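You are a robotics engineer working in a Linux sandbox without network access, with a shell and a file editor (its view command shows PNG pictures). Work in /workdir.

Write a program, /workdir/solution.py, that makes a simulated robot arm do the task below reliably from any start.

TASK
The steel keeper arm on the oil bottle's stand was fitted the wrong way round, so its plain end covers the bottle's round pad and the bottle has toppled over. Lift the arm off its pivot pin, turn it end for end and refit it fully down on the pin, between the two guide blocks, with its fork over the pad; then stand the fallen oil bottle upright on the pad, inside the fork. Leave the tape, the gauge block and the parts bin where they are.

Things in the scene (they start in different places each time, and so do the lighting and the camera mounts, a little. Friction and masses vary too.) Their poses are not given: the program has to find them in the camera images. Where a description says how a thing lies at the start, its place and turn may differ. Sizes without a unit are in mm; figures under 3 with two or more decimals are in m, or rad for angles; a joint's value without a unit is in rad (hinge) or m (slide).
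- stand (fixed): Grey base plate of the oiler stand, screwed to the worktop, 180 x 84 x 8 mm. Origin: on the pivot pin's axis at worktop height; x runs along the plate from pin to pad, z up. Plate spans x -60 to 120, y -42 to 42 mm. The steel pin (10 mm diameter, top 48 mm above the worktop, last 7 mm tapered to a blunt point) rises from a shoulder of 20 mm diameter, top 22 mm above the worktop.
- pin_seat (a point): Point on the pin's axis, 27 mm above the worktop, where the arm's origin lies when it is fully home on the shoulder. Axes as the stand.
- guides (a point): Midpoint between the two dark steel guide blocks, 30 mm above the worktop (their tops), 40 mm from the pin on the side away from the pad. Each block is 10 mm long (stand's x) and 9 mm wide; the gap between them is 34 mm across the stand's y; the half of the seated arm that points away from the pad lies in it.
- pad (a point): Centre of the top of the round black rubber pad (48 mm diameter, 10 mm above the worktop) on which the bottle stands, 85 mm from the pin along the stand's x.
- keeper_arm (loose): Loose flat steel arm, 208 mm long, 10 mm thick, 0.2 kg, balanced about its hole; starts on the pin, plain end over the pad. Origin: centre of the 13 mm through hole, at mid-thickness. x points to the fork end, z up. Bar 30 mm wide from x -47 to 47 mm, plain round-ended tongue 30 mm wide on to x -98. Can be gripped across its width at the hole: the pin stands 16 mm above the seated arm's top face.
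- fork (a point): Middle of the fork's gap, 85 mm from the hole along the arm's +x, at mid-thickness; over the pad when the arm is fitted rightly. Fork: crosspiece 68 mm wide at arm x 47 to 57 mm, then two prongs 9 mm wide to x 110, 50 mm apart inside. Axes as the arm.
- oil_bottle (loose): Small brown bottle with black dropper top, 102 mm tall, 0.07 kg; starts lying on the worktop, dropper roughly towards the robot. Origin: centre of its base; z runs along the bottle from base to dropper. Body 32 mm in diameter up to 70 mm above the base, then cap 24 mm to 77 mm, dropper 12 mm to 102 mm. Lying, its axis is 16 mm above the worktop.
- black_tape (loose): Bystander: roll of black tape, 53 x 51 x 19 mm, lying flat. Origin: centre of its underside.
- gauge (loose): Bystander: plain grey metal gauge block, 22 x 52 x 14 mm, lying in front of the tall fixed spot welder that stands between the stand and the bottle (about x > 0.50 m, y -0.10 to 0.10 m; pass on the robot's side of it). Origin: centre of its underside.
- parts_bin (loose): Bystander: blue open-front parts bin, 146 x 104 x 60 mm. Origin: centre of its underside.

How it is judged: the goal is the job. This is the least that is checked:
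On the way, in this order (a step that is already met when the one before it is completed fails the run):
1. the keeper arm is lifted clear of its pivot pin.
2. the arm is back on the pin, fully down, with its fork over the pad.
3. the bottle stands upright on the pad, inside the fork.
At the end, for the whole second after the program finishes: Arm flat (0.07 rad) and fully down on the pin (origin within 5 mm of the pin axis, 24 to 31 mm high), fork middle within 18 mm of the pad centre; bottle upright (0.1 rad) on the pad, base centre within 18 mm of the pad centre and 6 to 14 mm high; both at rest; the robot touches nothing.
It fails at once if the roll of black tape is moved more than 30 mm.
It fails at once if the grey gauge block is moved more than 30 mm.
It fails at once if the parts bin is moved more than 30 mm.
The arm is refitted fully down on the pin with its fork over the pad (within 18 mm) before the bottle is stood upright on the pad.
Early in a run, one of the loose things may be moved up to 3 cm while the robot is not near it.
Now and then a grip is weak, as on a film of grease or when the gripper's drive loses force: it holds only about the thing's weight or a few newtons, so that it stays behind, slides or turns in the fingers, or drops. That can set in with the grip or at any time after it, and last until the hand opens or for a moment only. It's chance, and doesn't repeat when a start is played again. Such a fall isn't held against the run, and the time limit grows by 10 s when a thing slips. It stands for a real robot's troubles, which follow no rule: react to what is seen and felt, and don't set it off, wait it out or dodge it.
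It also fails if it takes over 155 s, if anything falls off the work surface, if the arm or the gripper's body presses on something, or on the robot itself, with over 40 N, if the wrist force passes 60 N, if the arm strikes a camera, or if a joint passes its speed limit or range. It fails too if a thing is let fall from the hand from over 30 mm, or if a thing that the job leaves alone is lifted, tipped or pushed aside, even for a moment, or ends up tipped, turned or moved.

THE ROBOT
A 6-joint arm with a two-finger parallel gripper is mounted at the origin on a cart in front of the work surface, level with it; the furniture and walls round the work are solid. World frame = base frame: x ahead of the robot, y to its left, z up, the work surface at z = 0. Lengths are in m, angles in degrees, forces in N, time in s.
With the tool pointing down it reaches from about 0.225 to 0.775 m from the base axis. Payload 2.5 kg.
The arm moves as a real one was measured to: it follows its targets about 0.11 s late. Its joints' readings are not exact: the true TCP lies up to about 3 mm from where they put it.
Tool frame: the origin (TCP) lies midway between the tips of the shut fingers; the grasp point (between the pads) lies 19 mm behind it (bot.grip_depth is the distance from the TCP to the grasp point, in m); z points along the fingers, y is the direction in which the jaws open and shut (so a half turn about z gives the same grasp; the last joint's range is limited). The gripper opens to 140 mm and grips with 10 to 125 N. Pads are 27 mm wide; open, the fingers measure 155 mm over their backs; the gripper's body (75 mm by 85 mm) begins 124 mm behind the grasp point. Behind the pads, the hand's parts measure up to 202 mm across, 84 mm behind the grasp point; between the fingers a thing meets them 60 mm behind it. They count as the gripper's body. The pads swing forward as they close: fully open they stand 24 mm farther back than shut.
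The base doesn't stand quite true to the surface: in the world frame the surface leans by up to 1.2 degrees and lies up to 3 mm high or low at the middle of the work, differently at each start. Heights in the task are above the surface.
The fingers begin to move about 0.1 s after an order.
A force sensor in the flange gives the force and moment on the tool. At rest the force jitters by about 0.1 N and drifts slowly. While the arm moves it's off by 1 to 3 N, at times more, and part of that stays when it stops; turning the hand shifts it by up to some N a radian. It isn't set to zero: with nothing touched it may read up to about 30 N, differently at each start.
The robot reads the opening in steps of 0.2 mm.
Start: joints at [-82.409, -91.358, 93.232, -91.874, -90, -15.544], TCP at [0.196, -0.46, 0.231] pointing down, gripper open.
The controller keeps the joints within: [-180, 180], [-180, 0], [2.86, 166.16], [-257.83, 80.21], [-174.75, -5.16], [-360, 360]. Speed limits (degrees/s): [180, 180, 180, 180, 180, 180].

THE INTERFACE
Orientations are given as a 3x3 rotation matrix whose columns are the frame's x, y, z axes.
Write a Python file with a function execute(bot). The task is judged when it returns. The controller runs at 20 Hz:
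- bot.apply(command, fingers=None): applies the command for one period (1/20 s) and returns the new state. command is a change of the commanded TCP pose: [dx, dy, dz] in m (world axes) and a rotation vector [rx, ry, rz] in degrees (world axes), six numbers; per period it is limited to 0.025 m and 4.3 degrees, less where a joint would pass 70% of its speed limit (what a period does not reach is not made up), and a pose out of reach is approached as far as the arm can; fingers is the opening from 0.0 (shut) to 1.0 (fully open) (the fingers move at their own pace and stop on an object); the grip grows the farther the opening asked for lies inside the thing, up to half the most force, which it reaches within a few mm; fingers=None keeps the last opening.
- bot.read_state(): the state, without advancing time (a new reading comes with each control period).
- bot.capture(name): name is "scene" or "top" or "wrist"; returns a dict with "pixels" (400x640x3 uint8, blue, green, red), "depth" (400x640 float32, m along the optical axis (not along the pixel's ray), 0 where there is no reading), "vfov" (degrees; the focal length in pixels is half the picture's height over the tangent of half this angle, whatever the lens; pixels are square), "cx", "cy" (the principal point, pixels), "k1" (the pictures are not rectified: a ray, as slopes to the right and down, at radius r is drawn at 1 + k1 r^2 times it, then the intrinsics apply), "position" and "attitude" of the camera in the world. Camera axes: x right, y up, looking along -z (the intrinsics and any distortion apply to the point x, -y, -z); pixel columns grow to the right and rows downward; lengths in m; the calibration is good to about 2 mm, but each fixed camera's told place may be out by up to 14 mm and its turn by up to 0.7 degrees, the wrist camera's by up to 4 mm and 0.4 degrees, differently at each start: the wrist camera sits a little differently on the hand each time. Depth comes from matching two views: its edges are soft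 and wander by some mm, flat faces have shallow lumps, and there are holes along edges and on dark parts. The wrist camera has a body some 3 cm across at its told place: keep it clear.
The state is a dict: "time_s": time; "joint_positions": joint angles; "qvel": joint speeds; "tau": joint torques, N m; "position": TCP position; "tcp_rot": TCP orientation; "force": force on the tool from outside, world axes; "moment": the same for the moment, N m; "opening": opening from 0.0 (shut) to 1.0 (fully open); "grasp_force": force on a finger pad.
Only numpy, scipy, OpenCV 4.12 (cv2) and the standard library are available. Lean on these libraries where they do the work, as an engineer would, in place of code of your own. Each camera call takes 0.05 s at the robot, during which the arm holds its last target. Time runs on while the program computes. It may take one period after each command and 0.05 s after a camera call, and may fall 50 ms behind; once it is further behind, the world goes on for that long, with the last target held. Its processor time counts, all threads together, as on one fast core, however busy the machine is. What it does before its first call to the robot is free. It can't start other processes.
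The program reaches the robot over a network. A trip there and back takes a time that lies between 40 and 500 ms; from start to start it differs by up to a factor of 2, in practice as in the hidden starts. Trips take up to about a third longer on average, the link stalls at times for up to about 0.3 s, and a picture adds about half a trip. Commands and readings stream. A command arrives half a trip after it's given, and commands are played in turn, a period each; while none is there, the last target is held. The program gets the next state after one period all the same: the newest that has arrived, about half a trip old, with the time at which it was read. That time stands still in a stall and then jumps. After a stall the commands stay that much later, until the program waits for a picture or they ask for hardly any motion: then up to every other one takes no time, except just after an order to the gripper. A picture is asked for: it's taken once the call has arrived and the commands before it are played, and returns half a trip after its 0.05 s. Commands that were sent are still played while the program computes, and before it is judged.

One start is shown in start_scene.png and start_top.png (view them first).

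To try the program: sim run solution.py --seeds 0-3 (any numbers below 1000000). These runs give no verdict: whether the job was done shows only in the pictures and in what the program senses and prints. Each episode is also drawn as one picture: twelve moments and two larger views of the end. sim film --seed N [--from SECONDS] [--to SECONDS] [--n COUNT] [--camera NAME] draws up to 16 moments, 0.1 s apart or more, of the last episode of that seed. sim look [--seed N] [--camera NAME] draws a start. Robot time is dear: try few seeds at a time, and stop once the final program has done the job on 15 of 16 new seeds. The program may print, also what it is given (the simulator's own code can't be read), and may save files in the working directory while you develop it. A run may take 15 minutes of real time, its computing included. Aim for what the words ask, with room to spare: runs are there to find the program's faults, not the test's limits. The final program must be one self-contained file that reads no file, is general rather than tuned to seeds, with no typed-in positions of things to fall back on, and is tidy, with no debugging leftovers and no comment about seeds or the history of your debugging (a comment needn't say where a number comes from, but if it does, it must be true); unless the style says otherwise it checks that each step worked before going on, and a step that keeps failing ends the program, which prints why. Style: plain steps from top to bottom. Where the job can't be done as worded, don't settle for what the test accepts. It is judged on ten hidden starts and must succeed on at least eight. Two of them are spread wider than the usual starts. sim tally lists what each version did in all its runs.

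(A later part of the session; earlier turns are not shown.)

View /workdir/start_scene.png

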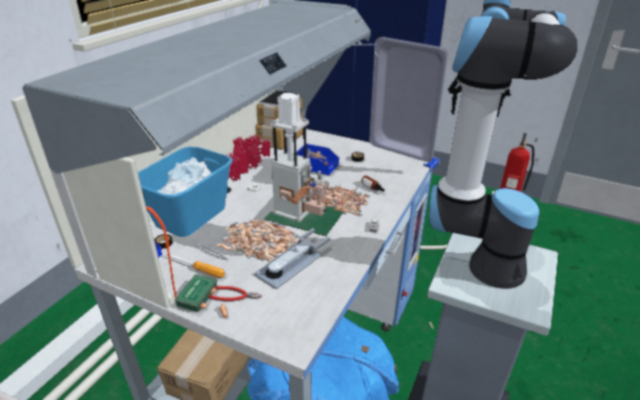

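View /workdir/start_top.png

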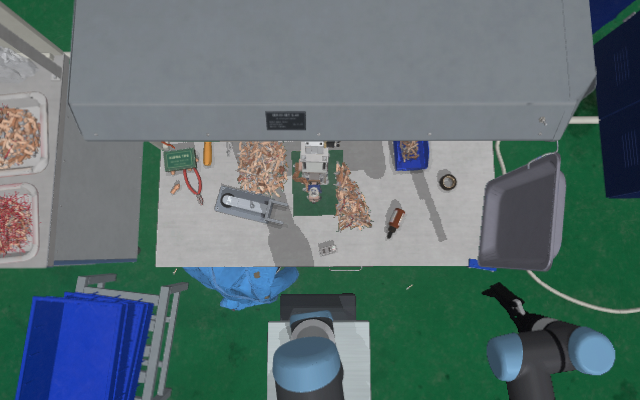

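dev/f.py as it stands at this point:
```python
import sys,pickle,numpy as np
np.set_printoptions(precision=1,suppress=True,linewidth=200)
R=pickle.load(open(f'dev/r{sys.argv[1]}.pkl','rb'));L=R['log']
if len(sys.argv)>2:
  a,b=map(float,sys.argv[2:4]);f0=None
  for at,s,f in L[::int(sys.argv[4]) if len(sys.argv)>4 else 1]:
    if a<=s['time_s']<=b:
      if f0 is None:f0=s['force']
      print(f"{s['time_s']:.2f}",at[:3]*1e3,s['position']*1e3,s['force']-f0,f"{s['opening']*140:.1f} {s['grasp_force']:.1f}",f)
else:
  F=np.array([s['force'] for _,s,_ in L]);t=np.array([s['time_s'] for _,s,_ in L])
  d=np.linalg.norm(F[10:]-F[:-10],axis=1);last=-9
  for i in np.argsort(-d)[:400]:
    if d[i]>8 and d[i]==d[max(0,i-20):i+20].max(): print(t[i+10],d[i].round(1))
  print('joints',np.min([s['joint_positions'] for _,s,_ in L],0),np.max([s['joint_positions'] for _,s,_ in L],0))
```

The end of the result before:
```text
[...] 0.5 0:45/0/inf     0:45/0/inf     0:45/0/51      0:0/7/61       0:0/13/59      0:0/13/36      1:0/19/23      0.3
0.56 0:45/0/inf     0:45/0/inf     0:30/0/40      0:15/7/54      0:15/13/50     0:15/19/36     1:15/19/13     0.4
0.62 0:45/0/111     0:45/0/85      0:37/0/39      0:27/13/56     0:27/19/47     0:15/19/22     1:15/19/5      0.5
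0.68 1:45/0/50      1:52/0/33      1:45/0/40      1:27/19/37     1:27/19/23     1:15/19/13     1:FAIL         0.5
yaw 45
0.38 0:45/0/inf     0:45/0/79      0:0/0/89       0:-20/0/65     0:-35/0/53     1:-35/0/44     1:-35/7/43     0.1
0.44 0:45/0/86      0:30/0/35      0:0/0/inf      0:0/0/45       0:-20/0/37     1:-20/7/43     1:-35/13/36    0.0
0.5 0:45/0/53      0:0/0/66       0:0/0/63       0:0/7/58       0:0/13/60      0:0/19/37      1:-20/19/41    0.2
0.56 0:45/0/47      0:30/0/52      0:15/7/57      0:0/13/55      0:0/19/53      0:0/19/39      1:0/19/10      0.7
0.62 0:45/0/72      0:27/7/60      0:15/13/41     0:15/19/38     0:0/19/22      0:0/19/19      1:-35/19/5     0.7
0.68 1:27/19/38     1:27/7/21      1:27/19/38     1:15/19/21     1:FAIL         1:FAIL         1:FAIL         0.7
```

```bash
cd /workdir; cat solution.py dev/wrap.py > dev/run.py; sim run dev/run.py --seeds 307 | grep -vE 'arm|survey|touch'; python3 dev/f.py 14; sim film --seed 307 --from 46 --to 72 --n 12 --camera wrist
```

```text
seed 307: ran (100.77 s, 0.84 s of it while the program computed)
  peaks (forces smoothed over 0.04 s; joint_speed as a share of its limit): {'wrist_N': 25.25, 'joint_speed': 0.42}
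  printed:
    The bottle stands on the pad: 2.4 mm off centre, +1.5 mm in height, leaning 3.3 degrees.
    rec 14
    1.0 spot_bottle_from_above [ 0.53 -0.42  0.01] 
    19.4 feel [-1.97 -1.09  4.5 ] went 5.7 of 13.0
    20.9 grip True 27.1 62.5
    39.2 feel None went 28.0 of 28.0
    43.3 is_fitted True <[ 0.25  0.45 27.16] x-0.3 z[-0.01  0.04 57.3 ]>
    48.9 locate_bottle <[ 550.07 -460.47   11.26] x105.2 z[-54.17 -18.66   0.94]>  
    48.9 plan_bottle_grip [ 0.02 -0.01  1.  ] 0 19 0.0 0.039 False 
    55.8 feel None went 4.0 of 4.0
    57.2 grip True 28.2 62.7
    59.0 hold_bottle <[43.17  0.1  -3.51] x79.6 z[-57.3   -0.4   -0.59]> 
    59.0 pick_bottle <[43.17  0.1  -3.51] x79.6 z[-57.3   -0.4   -0.59]> 
    66.3 feel [-1.63  0.5   4.  ] went 6.0 of 13.0
    66.3 lay_bottle_again None 
    69.7 is_standing False <[-664.71  216.89    6.04] x55.5 z[47.41 32.17 -0.19]>
    69.7 plan_bottle_grip [ 0.02 -0.01  1.  ] 45 0 0.0 0.046 False 
    77.7 feel None went 4.0 of 4.0
    78.8 grip True 28.1 63.7
    80.9 hold_bottle <[29.69 -0.88 25.3 ] x3.3 z[-40.75   1.42 -40.26]> 
    80.9 pick_bottle <[29.69 -0.88 25.3 ] x3.3 z[-40.75   1.42 -40.26]> 
    90.0 hold_bottle <[30.18 -1.01 25.14] x3.6 z[-40.8    1.46 -40.21]> 
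    95.7 feel [-0.61 -0.94  4.1 ] went 10.6 of 18.0
    95.7 stand_bottle None 
    98.8 is_standing True <[-1.71  1.75  1.48] x97.7 z[ 3.04 -1.28 57.21]>
seed 307 drawn, picture: /workdir/pics/film_45_307.png
1 run
66.9583 26.1
19.825 26.0
96.1333 22.0
56.8 11.0
joints [ -82.4 -103.2   85.3 -198.9  -97.4 -287.3] [ 12.7 -64.  152.9 -91.2 -65.9  24.5]
picture: /workdir/pics/part_0_307.png
```

View /workdir/pics/film_45_307.png

```bash
cd /workdir; awk 'length>120{print FNR}' solution.py; sim run solution.py --seeds 400-407 | grep -v drawn
```

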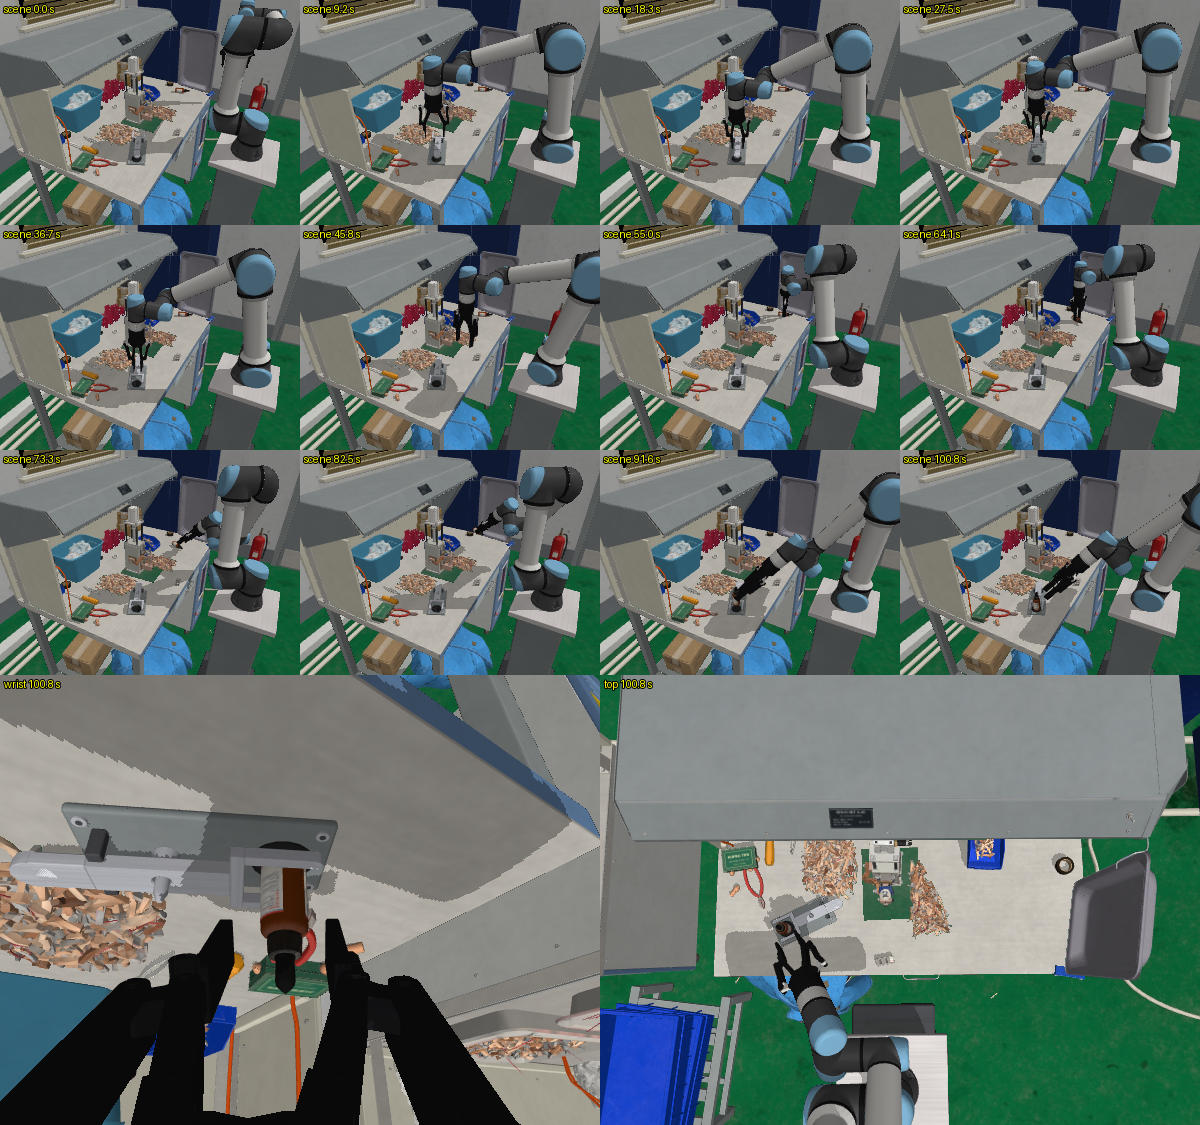

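```text
seed 400: ran (78.69 s, 0.74 s of it while the program computed)
  peaks (forces smoothed over 0.04 s; joint_speed as a share of its limit): {'wrist_N': 28.67, 'joint_speed': 0.41}
  printed:
    The keeper arm is home on its pin: 0.5 mm off centre, -0.3 mm in height, leaning 0.1 degrees.
    The bottle stands on the pad: 1.6 mm off centre, +1.4 mm in height, leaning 1.1 degrees.
seed 401: ran (78.85 s, 1.03 s of it while the program computed)
  peaks (forces smoothed over 0.04 s; joint_speed as a share of its limit): {'wrist_N': 24.3, 'joint_speed': 0.41}
  printed:
    The keeper arm is home on its pin: 0.5 mm off centre, -0.1 mm in height, leaning 0.1 degrees.
    The bottle stands on the pad: 2.2 mm off centre, +1.6 mm in height, leaning 2.2 degrees.
seed 402: ran (76.71 s, 1.15 s of it while the program computed)
  peaks (forces smoothed over 0.04 s; joint_speed as a share of its limit): {'wrist_N': 36.13, 'joint_speed': 0.42}
  printed:
    The keeper arm is home on its pin: 0.1 mm off centre, -0.1 mm in height, leaning 0.1 degrees.
    The bottle stands on the pad: 1.2 mm off centre, +1.2 mm in height, leaning 0.9 degrees.
seed 403: ran (71.54 s, 0.78 s of it while the program computed)
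  peaks (forces smoothed over 0.04 s; joint_speed as a share of its limit): {'wrist_N': 19.12, 'joint_speed': 0.43}
  printed:
    The keeper arm is home on its pin: 0.4 mm off centre, +0.2 mm in height, leaning 0.1 degrees.
    The bottle stands on the pad: 1.3 mm off centre, +1.9 mm in height, leaning 1.1 degrees.
seed 404: ran (103.68 s, 0.84 s of it while the program computed)
  peaks (forces smoothed over 0.04 s; joint_speed as a share of its limit): {'wrist_N': 29.37, 'joint_speed': 0.43}
  printed:
    The keeper arm is home on its pin: 0.4 mm off centre, +0.1 mm in height, leaning 0.0 degrees.
    The grip feels weak; gripping again.
    The bottle stands on the pad: 1.3 mm off centre, +1.9 mm in height, leaning 0.5 degrees.
seed 405: ran (73.15 s, 0.99 s of it while the program computed)
  peaks (forces smoothed over 0.04 s; joint_speed as a share of its limit): {'wrist_N': 24.83, 'joint_speed': 0.45}
  printed:
    The keeper arm is home on its pin: 0.4 mm off centre, +0.1 mm in height, leaning 0.0 degrees.
    The bottle stands on the pad: 1.6 mm off centre, +2.0 mm in height, leaning 1.5 degrees.
seed 406: ran (72.56 s, 0.9 s of it while the program computed)
  peaks (forces smoothed over 0.04 s; joint_speed as a share of its limit): {'wrist_N': 30.62, 'joint_speed': 0.43}
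  printed:
    The keeper arm is home on its pin: 0.7 mm off centre, +0.0 mm in height, leaning 0.1 degrees.
    The bottle stands on the pad: 1.3 mm off centre, +1.4 mm in height, leaning 1.4 degrees.
seed 407: ran (76.3 s, 1.4 s of it while the program computed)
  peaks (forces smoothed over 0.04 s; joint_speed as a share of its limit): {'wrist_N': 26.8, 'joint_speed': 0.54}
  printed:
    The grip feels weak; gripping again.
    The keeper arm is home on its pin: 0.2 mm off centre, +0.4 mm in height, leaning 0.1 degrees.
    The bottle stands on the pad: 1.3 mm off centre, -1.6 mm in height, leaning 1.9 degrees.
8 run
```

```bash
cd /workdir; sim run solution.py --seeds 408-415 | grep -v drawn; python3 - <<'E'
import cv2,glob,numpy as np
for name,seeds in(('a',range(400,408)),('b',range(408,416))):
  ims=[cv2.imread(sorted(glob.glob(f'/workdir/pics/film_*_{s}.png'))[-1])[675:] for s in seeds]
  cv2.imwrite(f'/workdir/dev/{name}.png',cv2.resize(np.vstack([np.hstack(ims[i:i+2]) for i in range(0,8,2)]),None,fx=.8,fy=.8))
E
sim tally | tail -30
```

View /workdir/dev/a.png

View /workdir/dev/b.png

```text
seed 408: ran (79.63 s, 0.93 s of it while the program computed)
  peaks (forces smoothed over 0.04 s; joint_speed as a share of its limit): {'wrist_N': 28.58, 'joint_speed': 0.42}
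  printed:
    The keeper arm is home on its pin: 0.4 mm off centre, -1.4 mm in height, leaning 1.1 degrees.
    The bottle stands on the pad: 1.4 mm off centre, +0.2 mm in height, leaning 1.4 degrees.
seed 409: ran (78.34 s, 0.86 s of it while the program computed)
  peaks (forces smoothed over 0.04 s; joint_speed as a share of its limit): {'wrist_N': 32.23, 'joint_speed': 0.44}
  printed:
    The keeper arm is home on its pin: 1.0 mm off centre, +0.2 mm in height, leaning 0.1 degrees.
    The bottle stands on the pad: 2.9 mm off centre, +2.6 mm in height, leaning 2.3 degrees.
seed 410: ran (75.03 s, 1.28 s of it while the program computed)
  peaks (forces smoothed over 0.04 s; joint_speed as a share of its limit): {'wrist_N': 26.57, 'joint_speed': 0.46}
  printed:
    The keeper arm is home on its pin: 0.6 mm off centre, -0.0 mm in height, leaning 0.1 degrees.
    The bottle stands on the pad: 0.7 mm off centre, +1.0 mm in height, leaning 0.6 degrees.
seed 411: ran (79.53 s, 1.18 s of it while the program computed)
  peaks (forces smoothed over 0.04 s; joint_speed as a share of its limit): {'wrist_N': 24.16, 'joint_speed': 0.52}
  printed:
    The keeper arm is home on its pin: 0.7 mm off centre, -0.0 mm in height, leaning 0.1 degrees.
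    The bottle stands on the pad: 1.3 mm off centre, -1.0 mm in height, leaning 1.2 degrees.
seed 412: ran (78.18 s, 0.91 s of it while the program computed)
  peaks (forces smoothed over 0.04 s; joint_speed as a share of its limit): {'wrist_N': 31.82, 'joint_speed': 0.42}
  printed:
    The keeper arm is home on its pin: 0.1 mm off centre, +0.2 mm in height, leaning 0.2 degrees.
    The bottle stands on the pad: 0.5 mm off centre, +1.7 mm in height, leaning 1.4 degrees.
seed 413: ran (86.77 s, 0.7 s of it while the program computed)
  peaks (forces smoothed over 0.04 s; joint_speed as a share of its limit): {'wrist_N': 29.38, 'joint_speed': 0.43}
  printed:
    The keeper arm is home on its pin: 0.3 mm off centre, +0.1 mm in height, leaning 0.2 degrees.
    The bottle stands on the pad: 0.8 mm off centre, +1.6 mm in height, leaning 0.7 degrees.
seed 414: ran (70.36 s, 1.29 s of it while the program computed)
  peaks (forces smoothed over 0.04 s; joint_speed as a share of its limit): {'wrist_N': 35.12, 'joint_speed': 0.42}
  printed:
    The keeper arm is home on its pin: 0.7 mm off centre, -0.1 mm in height, leaning 0.1 degrees.
    The bottle stands on the pad: 2.3 mm off centre, +1.7 mm in height, leaning 2.3 degrees.
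seed 415: ran (76.89 s, 0.58 s of it while the program computed)
  peaks (forces smoothed over 0.04 s; joint_speed as a share of its limit): {'wrist_N': 33.39, 'joint_speed': 0.43}
  printed:
    The keeper arm is home on its pin: 0.4 mm off centre, +0.1 mm in height, leaning 0.1 degrees.
    The bottle stands on the pad: 1.4 mm off centre, +2.2 mm in height, leaning 1.3 degrees.
8 run
versions 1-2: 6 runs
version 3, dev/run.py: 1 runs, on seeds 0; peak wrist force 54 N, highest fall 0 mm, largest shift of a thing to be left alone 0 mm
version 4, dev/run.py: 4 runs, on seeds 1-4; peak wrist force 28 N, highest fall 0 mm, largest shift of a thing to be left alone 0 mm
version 5, dev/run.py: 2 runs, on seeds 5-6; peak wrist force 31 N, highest fall 53 mm, largest shift of a thing to be left alone 2 mm
version 6, dev/run.py: 3 runs, on seeds 7-9; peak wrist force 62 N, highest fall 538 mm, largest shift of a thing to be left alone 3 mm
version 7, dev/run.py: 2 runs, on seeds 8-9; peak wrist force 37 N, highest fall 1018 mm, largest shift of a thing to be left alone 0 mm
version 8, solution.py: 8 runs, on seeds 100-107; peak wrist force 31 N, highest fall 0 mm, largest shift of a thing to be left alone 0 mm
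version 9, dev/run.py: 1 runs, on seeds 106; peak wrist force 32 N, highest fall 0 mm, largest shift of a thing to be left alone 0 mm
version 10, solution.py: 8 runs, on seeds 106,200-206; peak wrist force 33 N, highest fall 0 mm, largest shift of a thing to be left alone 0 mm
version 11, solution.py: 8 runs, on seeds 300-307; peak wrist force 35 N, highest fall 0 mm, largest shift of a thing to be left alone 0 mm
version 12, dev/run.py: 1 runs, on seeds 307; peak wrist force 23 N, highest fall 0 mm, largest shift of a thing to be left alone 0 mm
version 13, dev/run.py: 1 runs, on seeds 307; peak wrist force 25 N, highest fall 0 mm, largest shift of a thing to be left alone 0 mm
version 14, solution.py as it stands: 16 runs, on seeds 400-415; peak wrist force 36 N, highest fall 0 mm, largest shift of a thing to be left alone 0 mm
```

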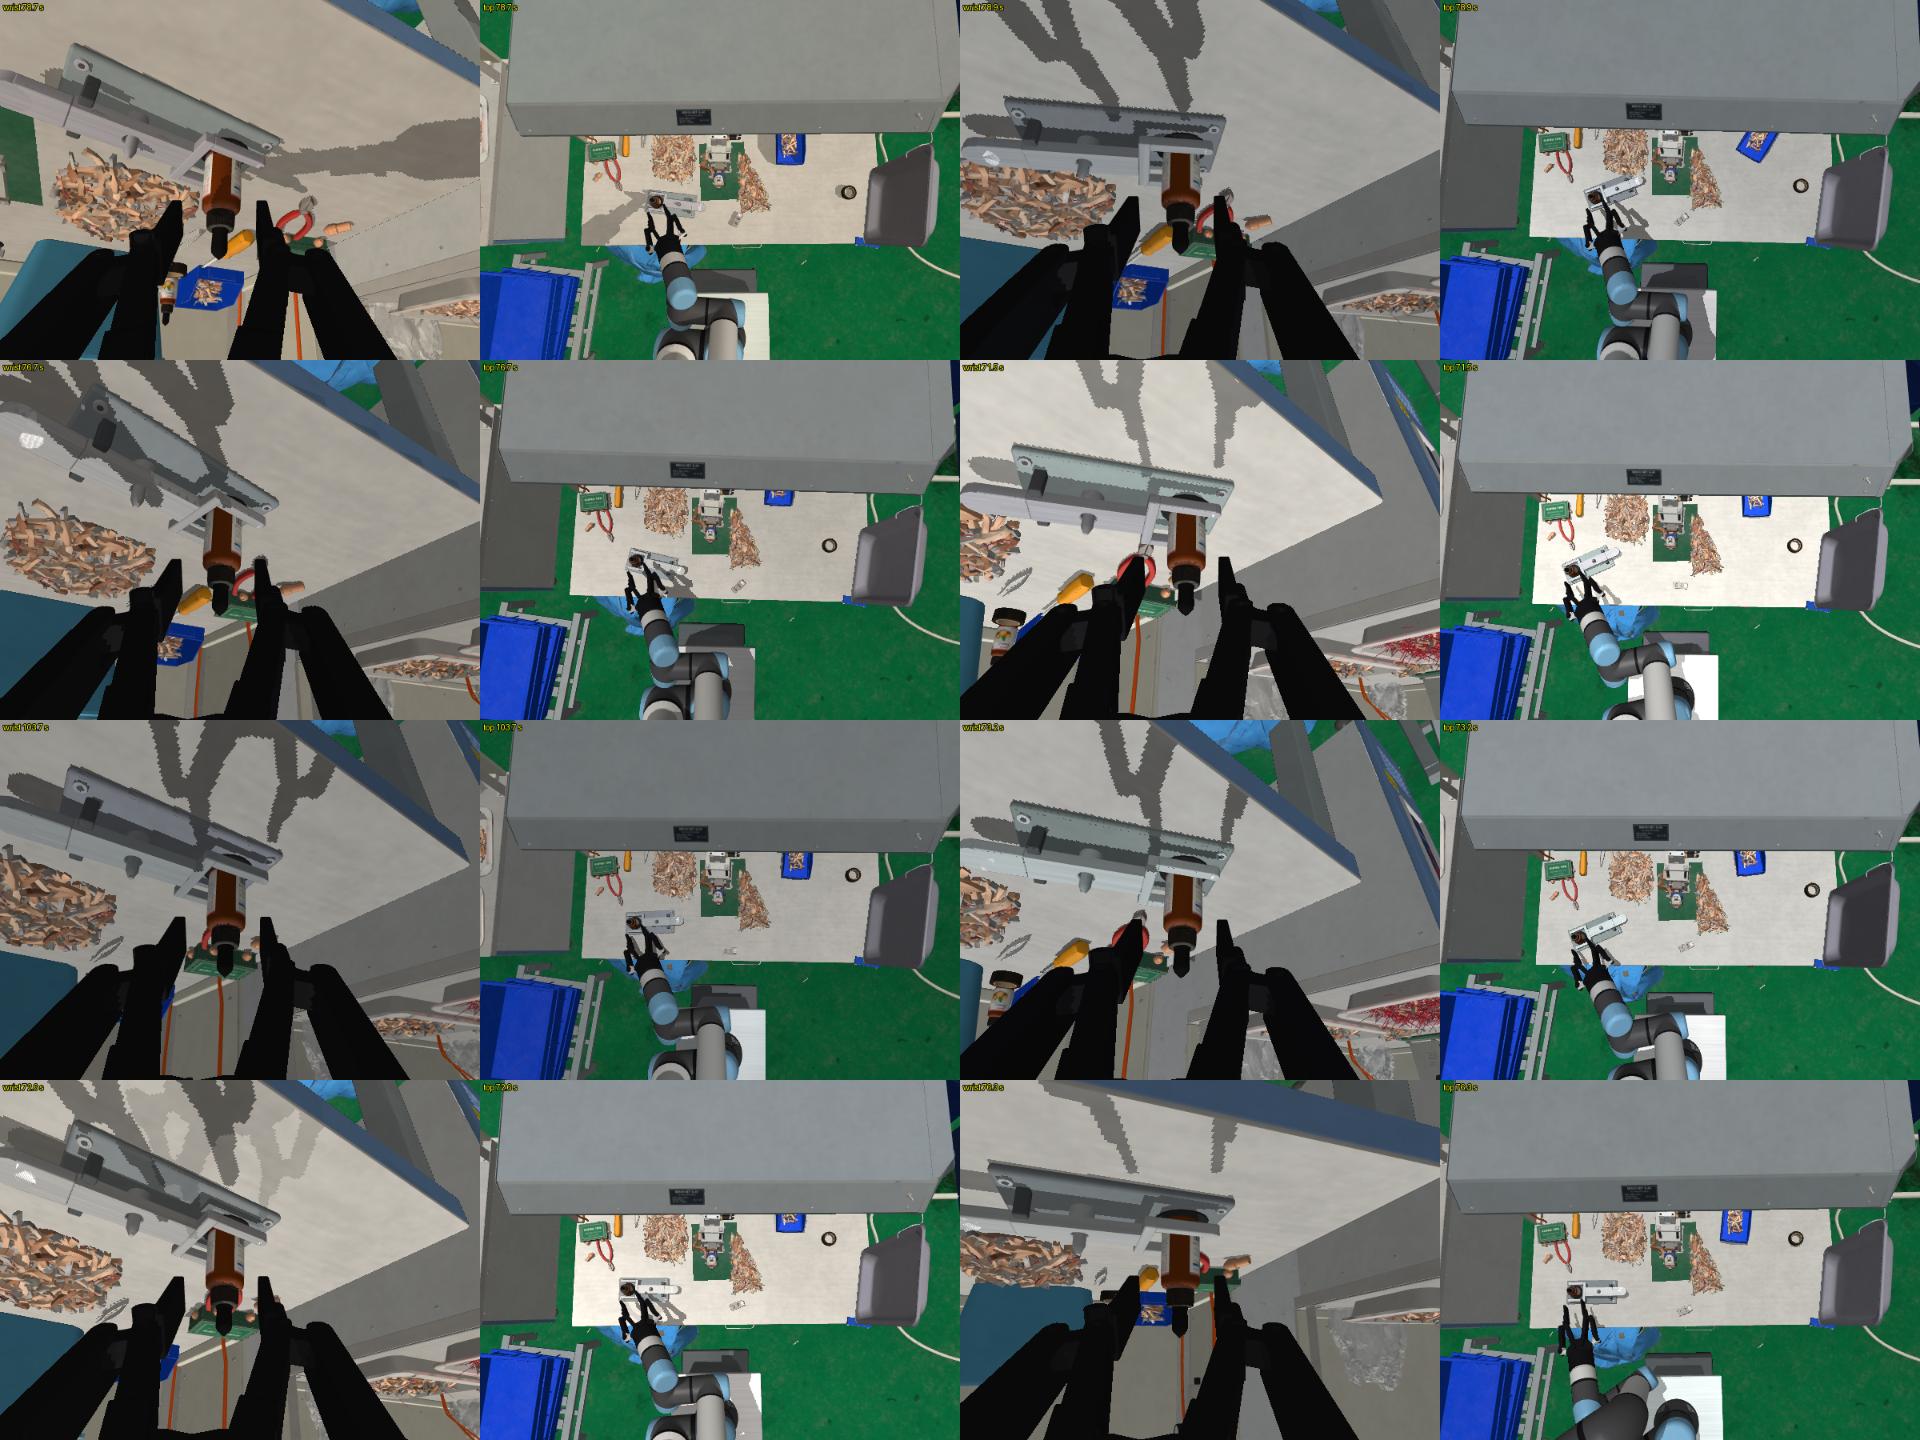

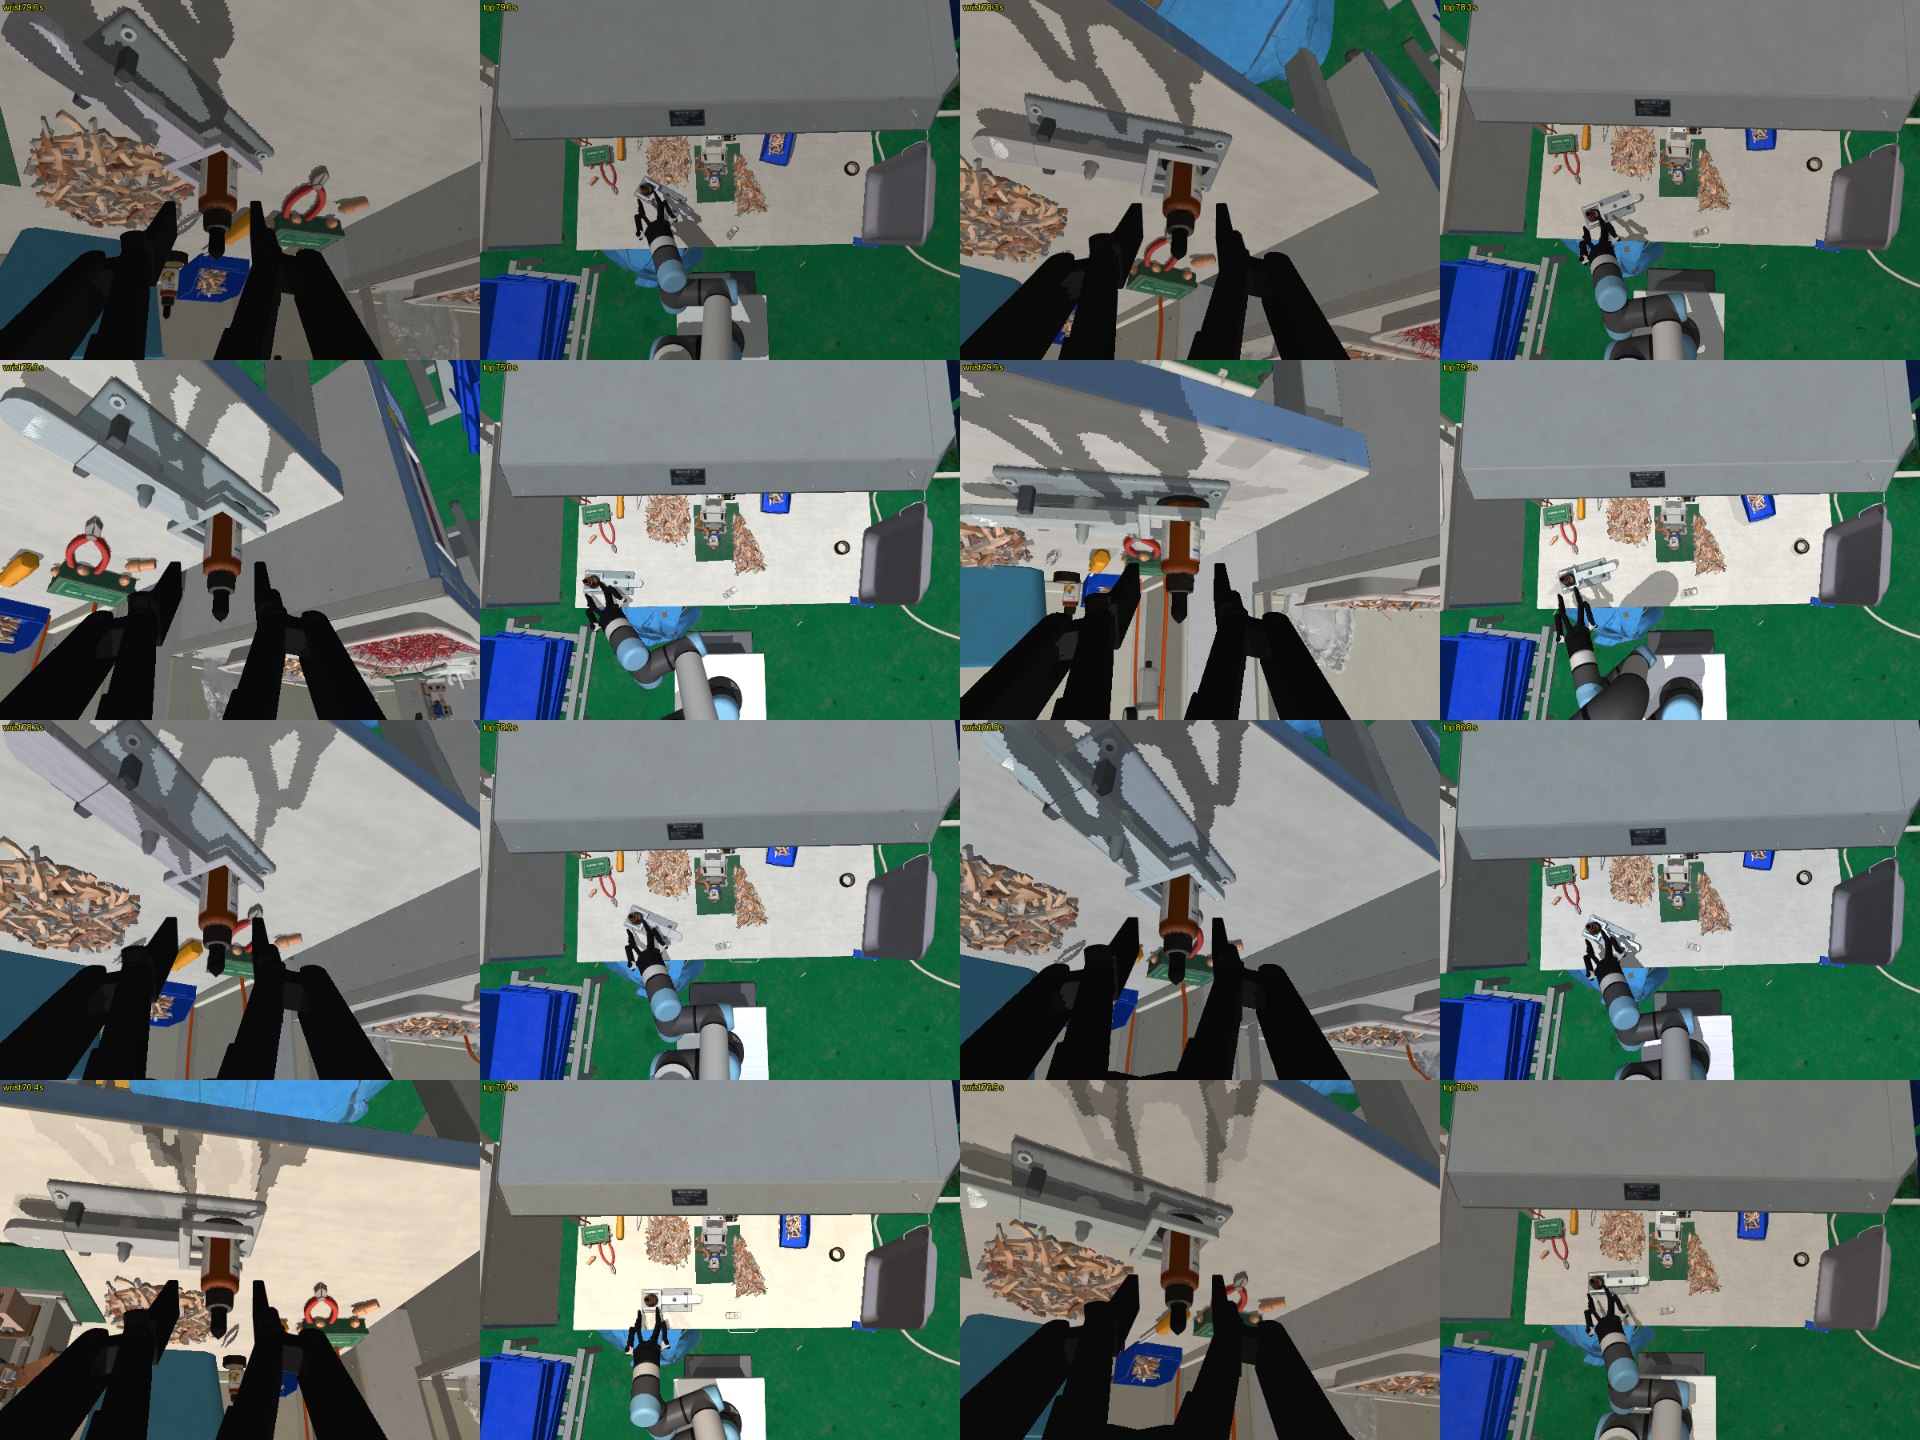

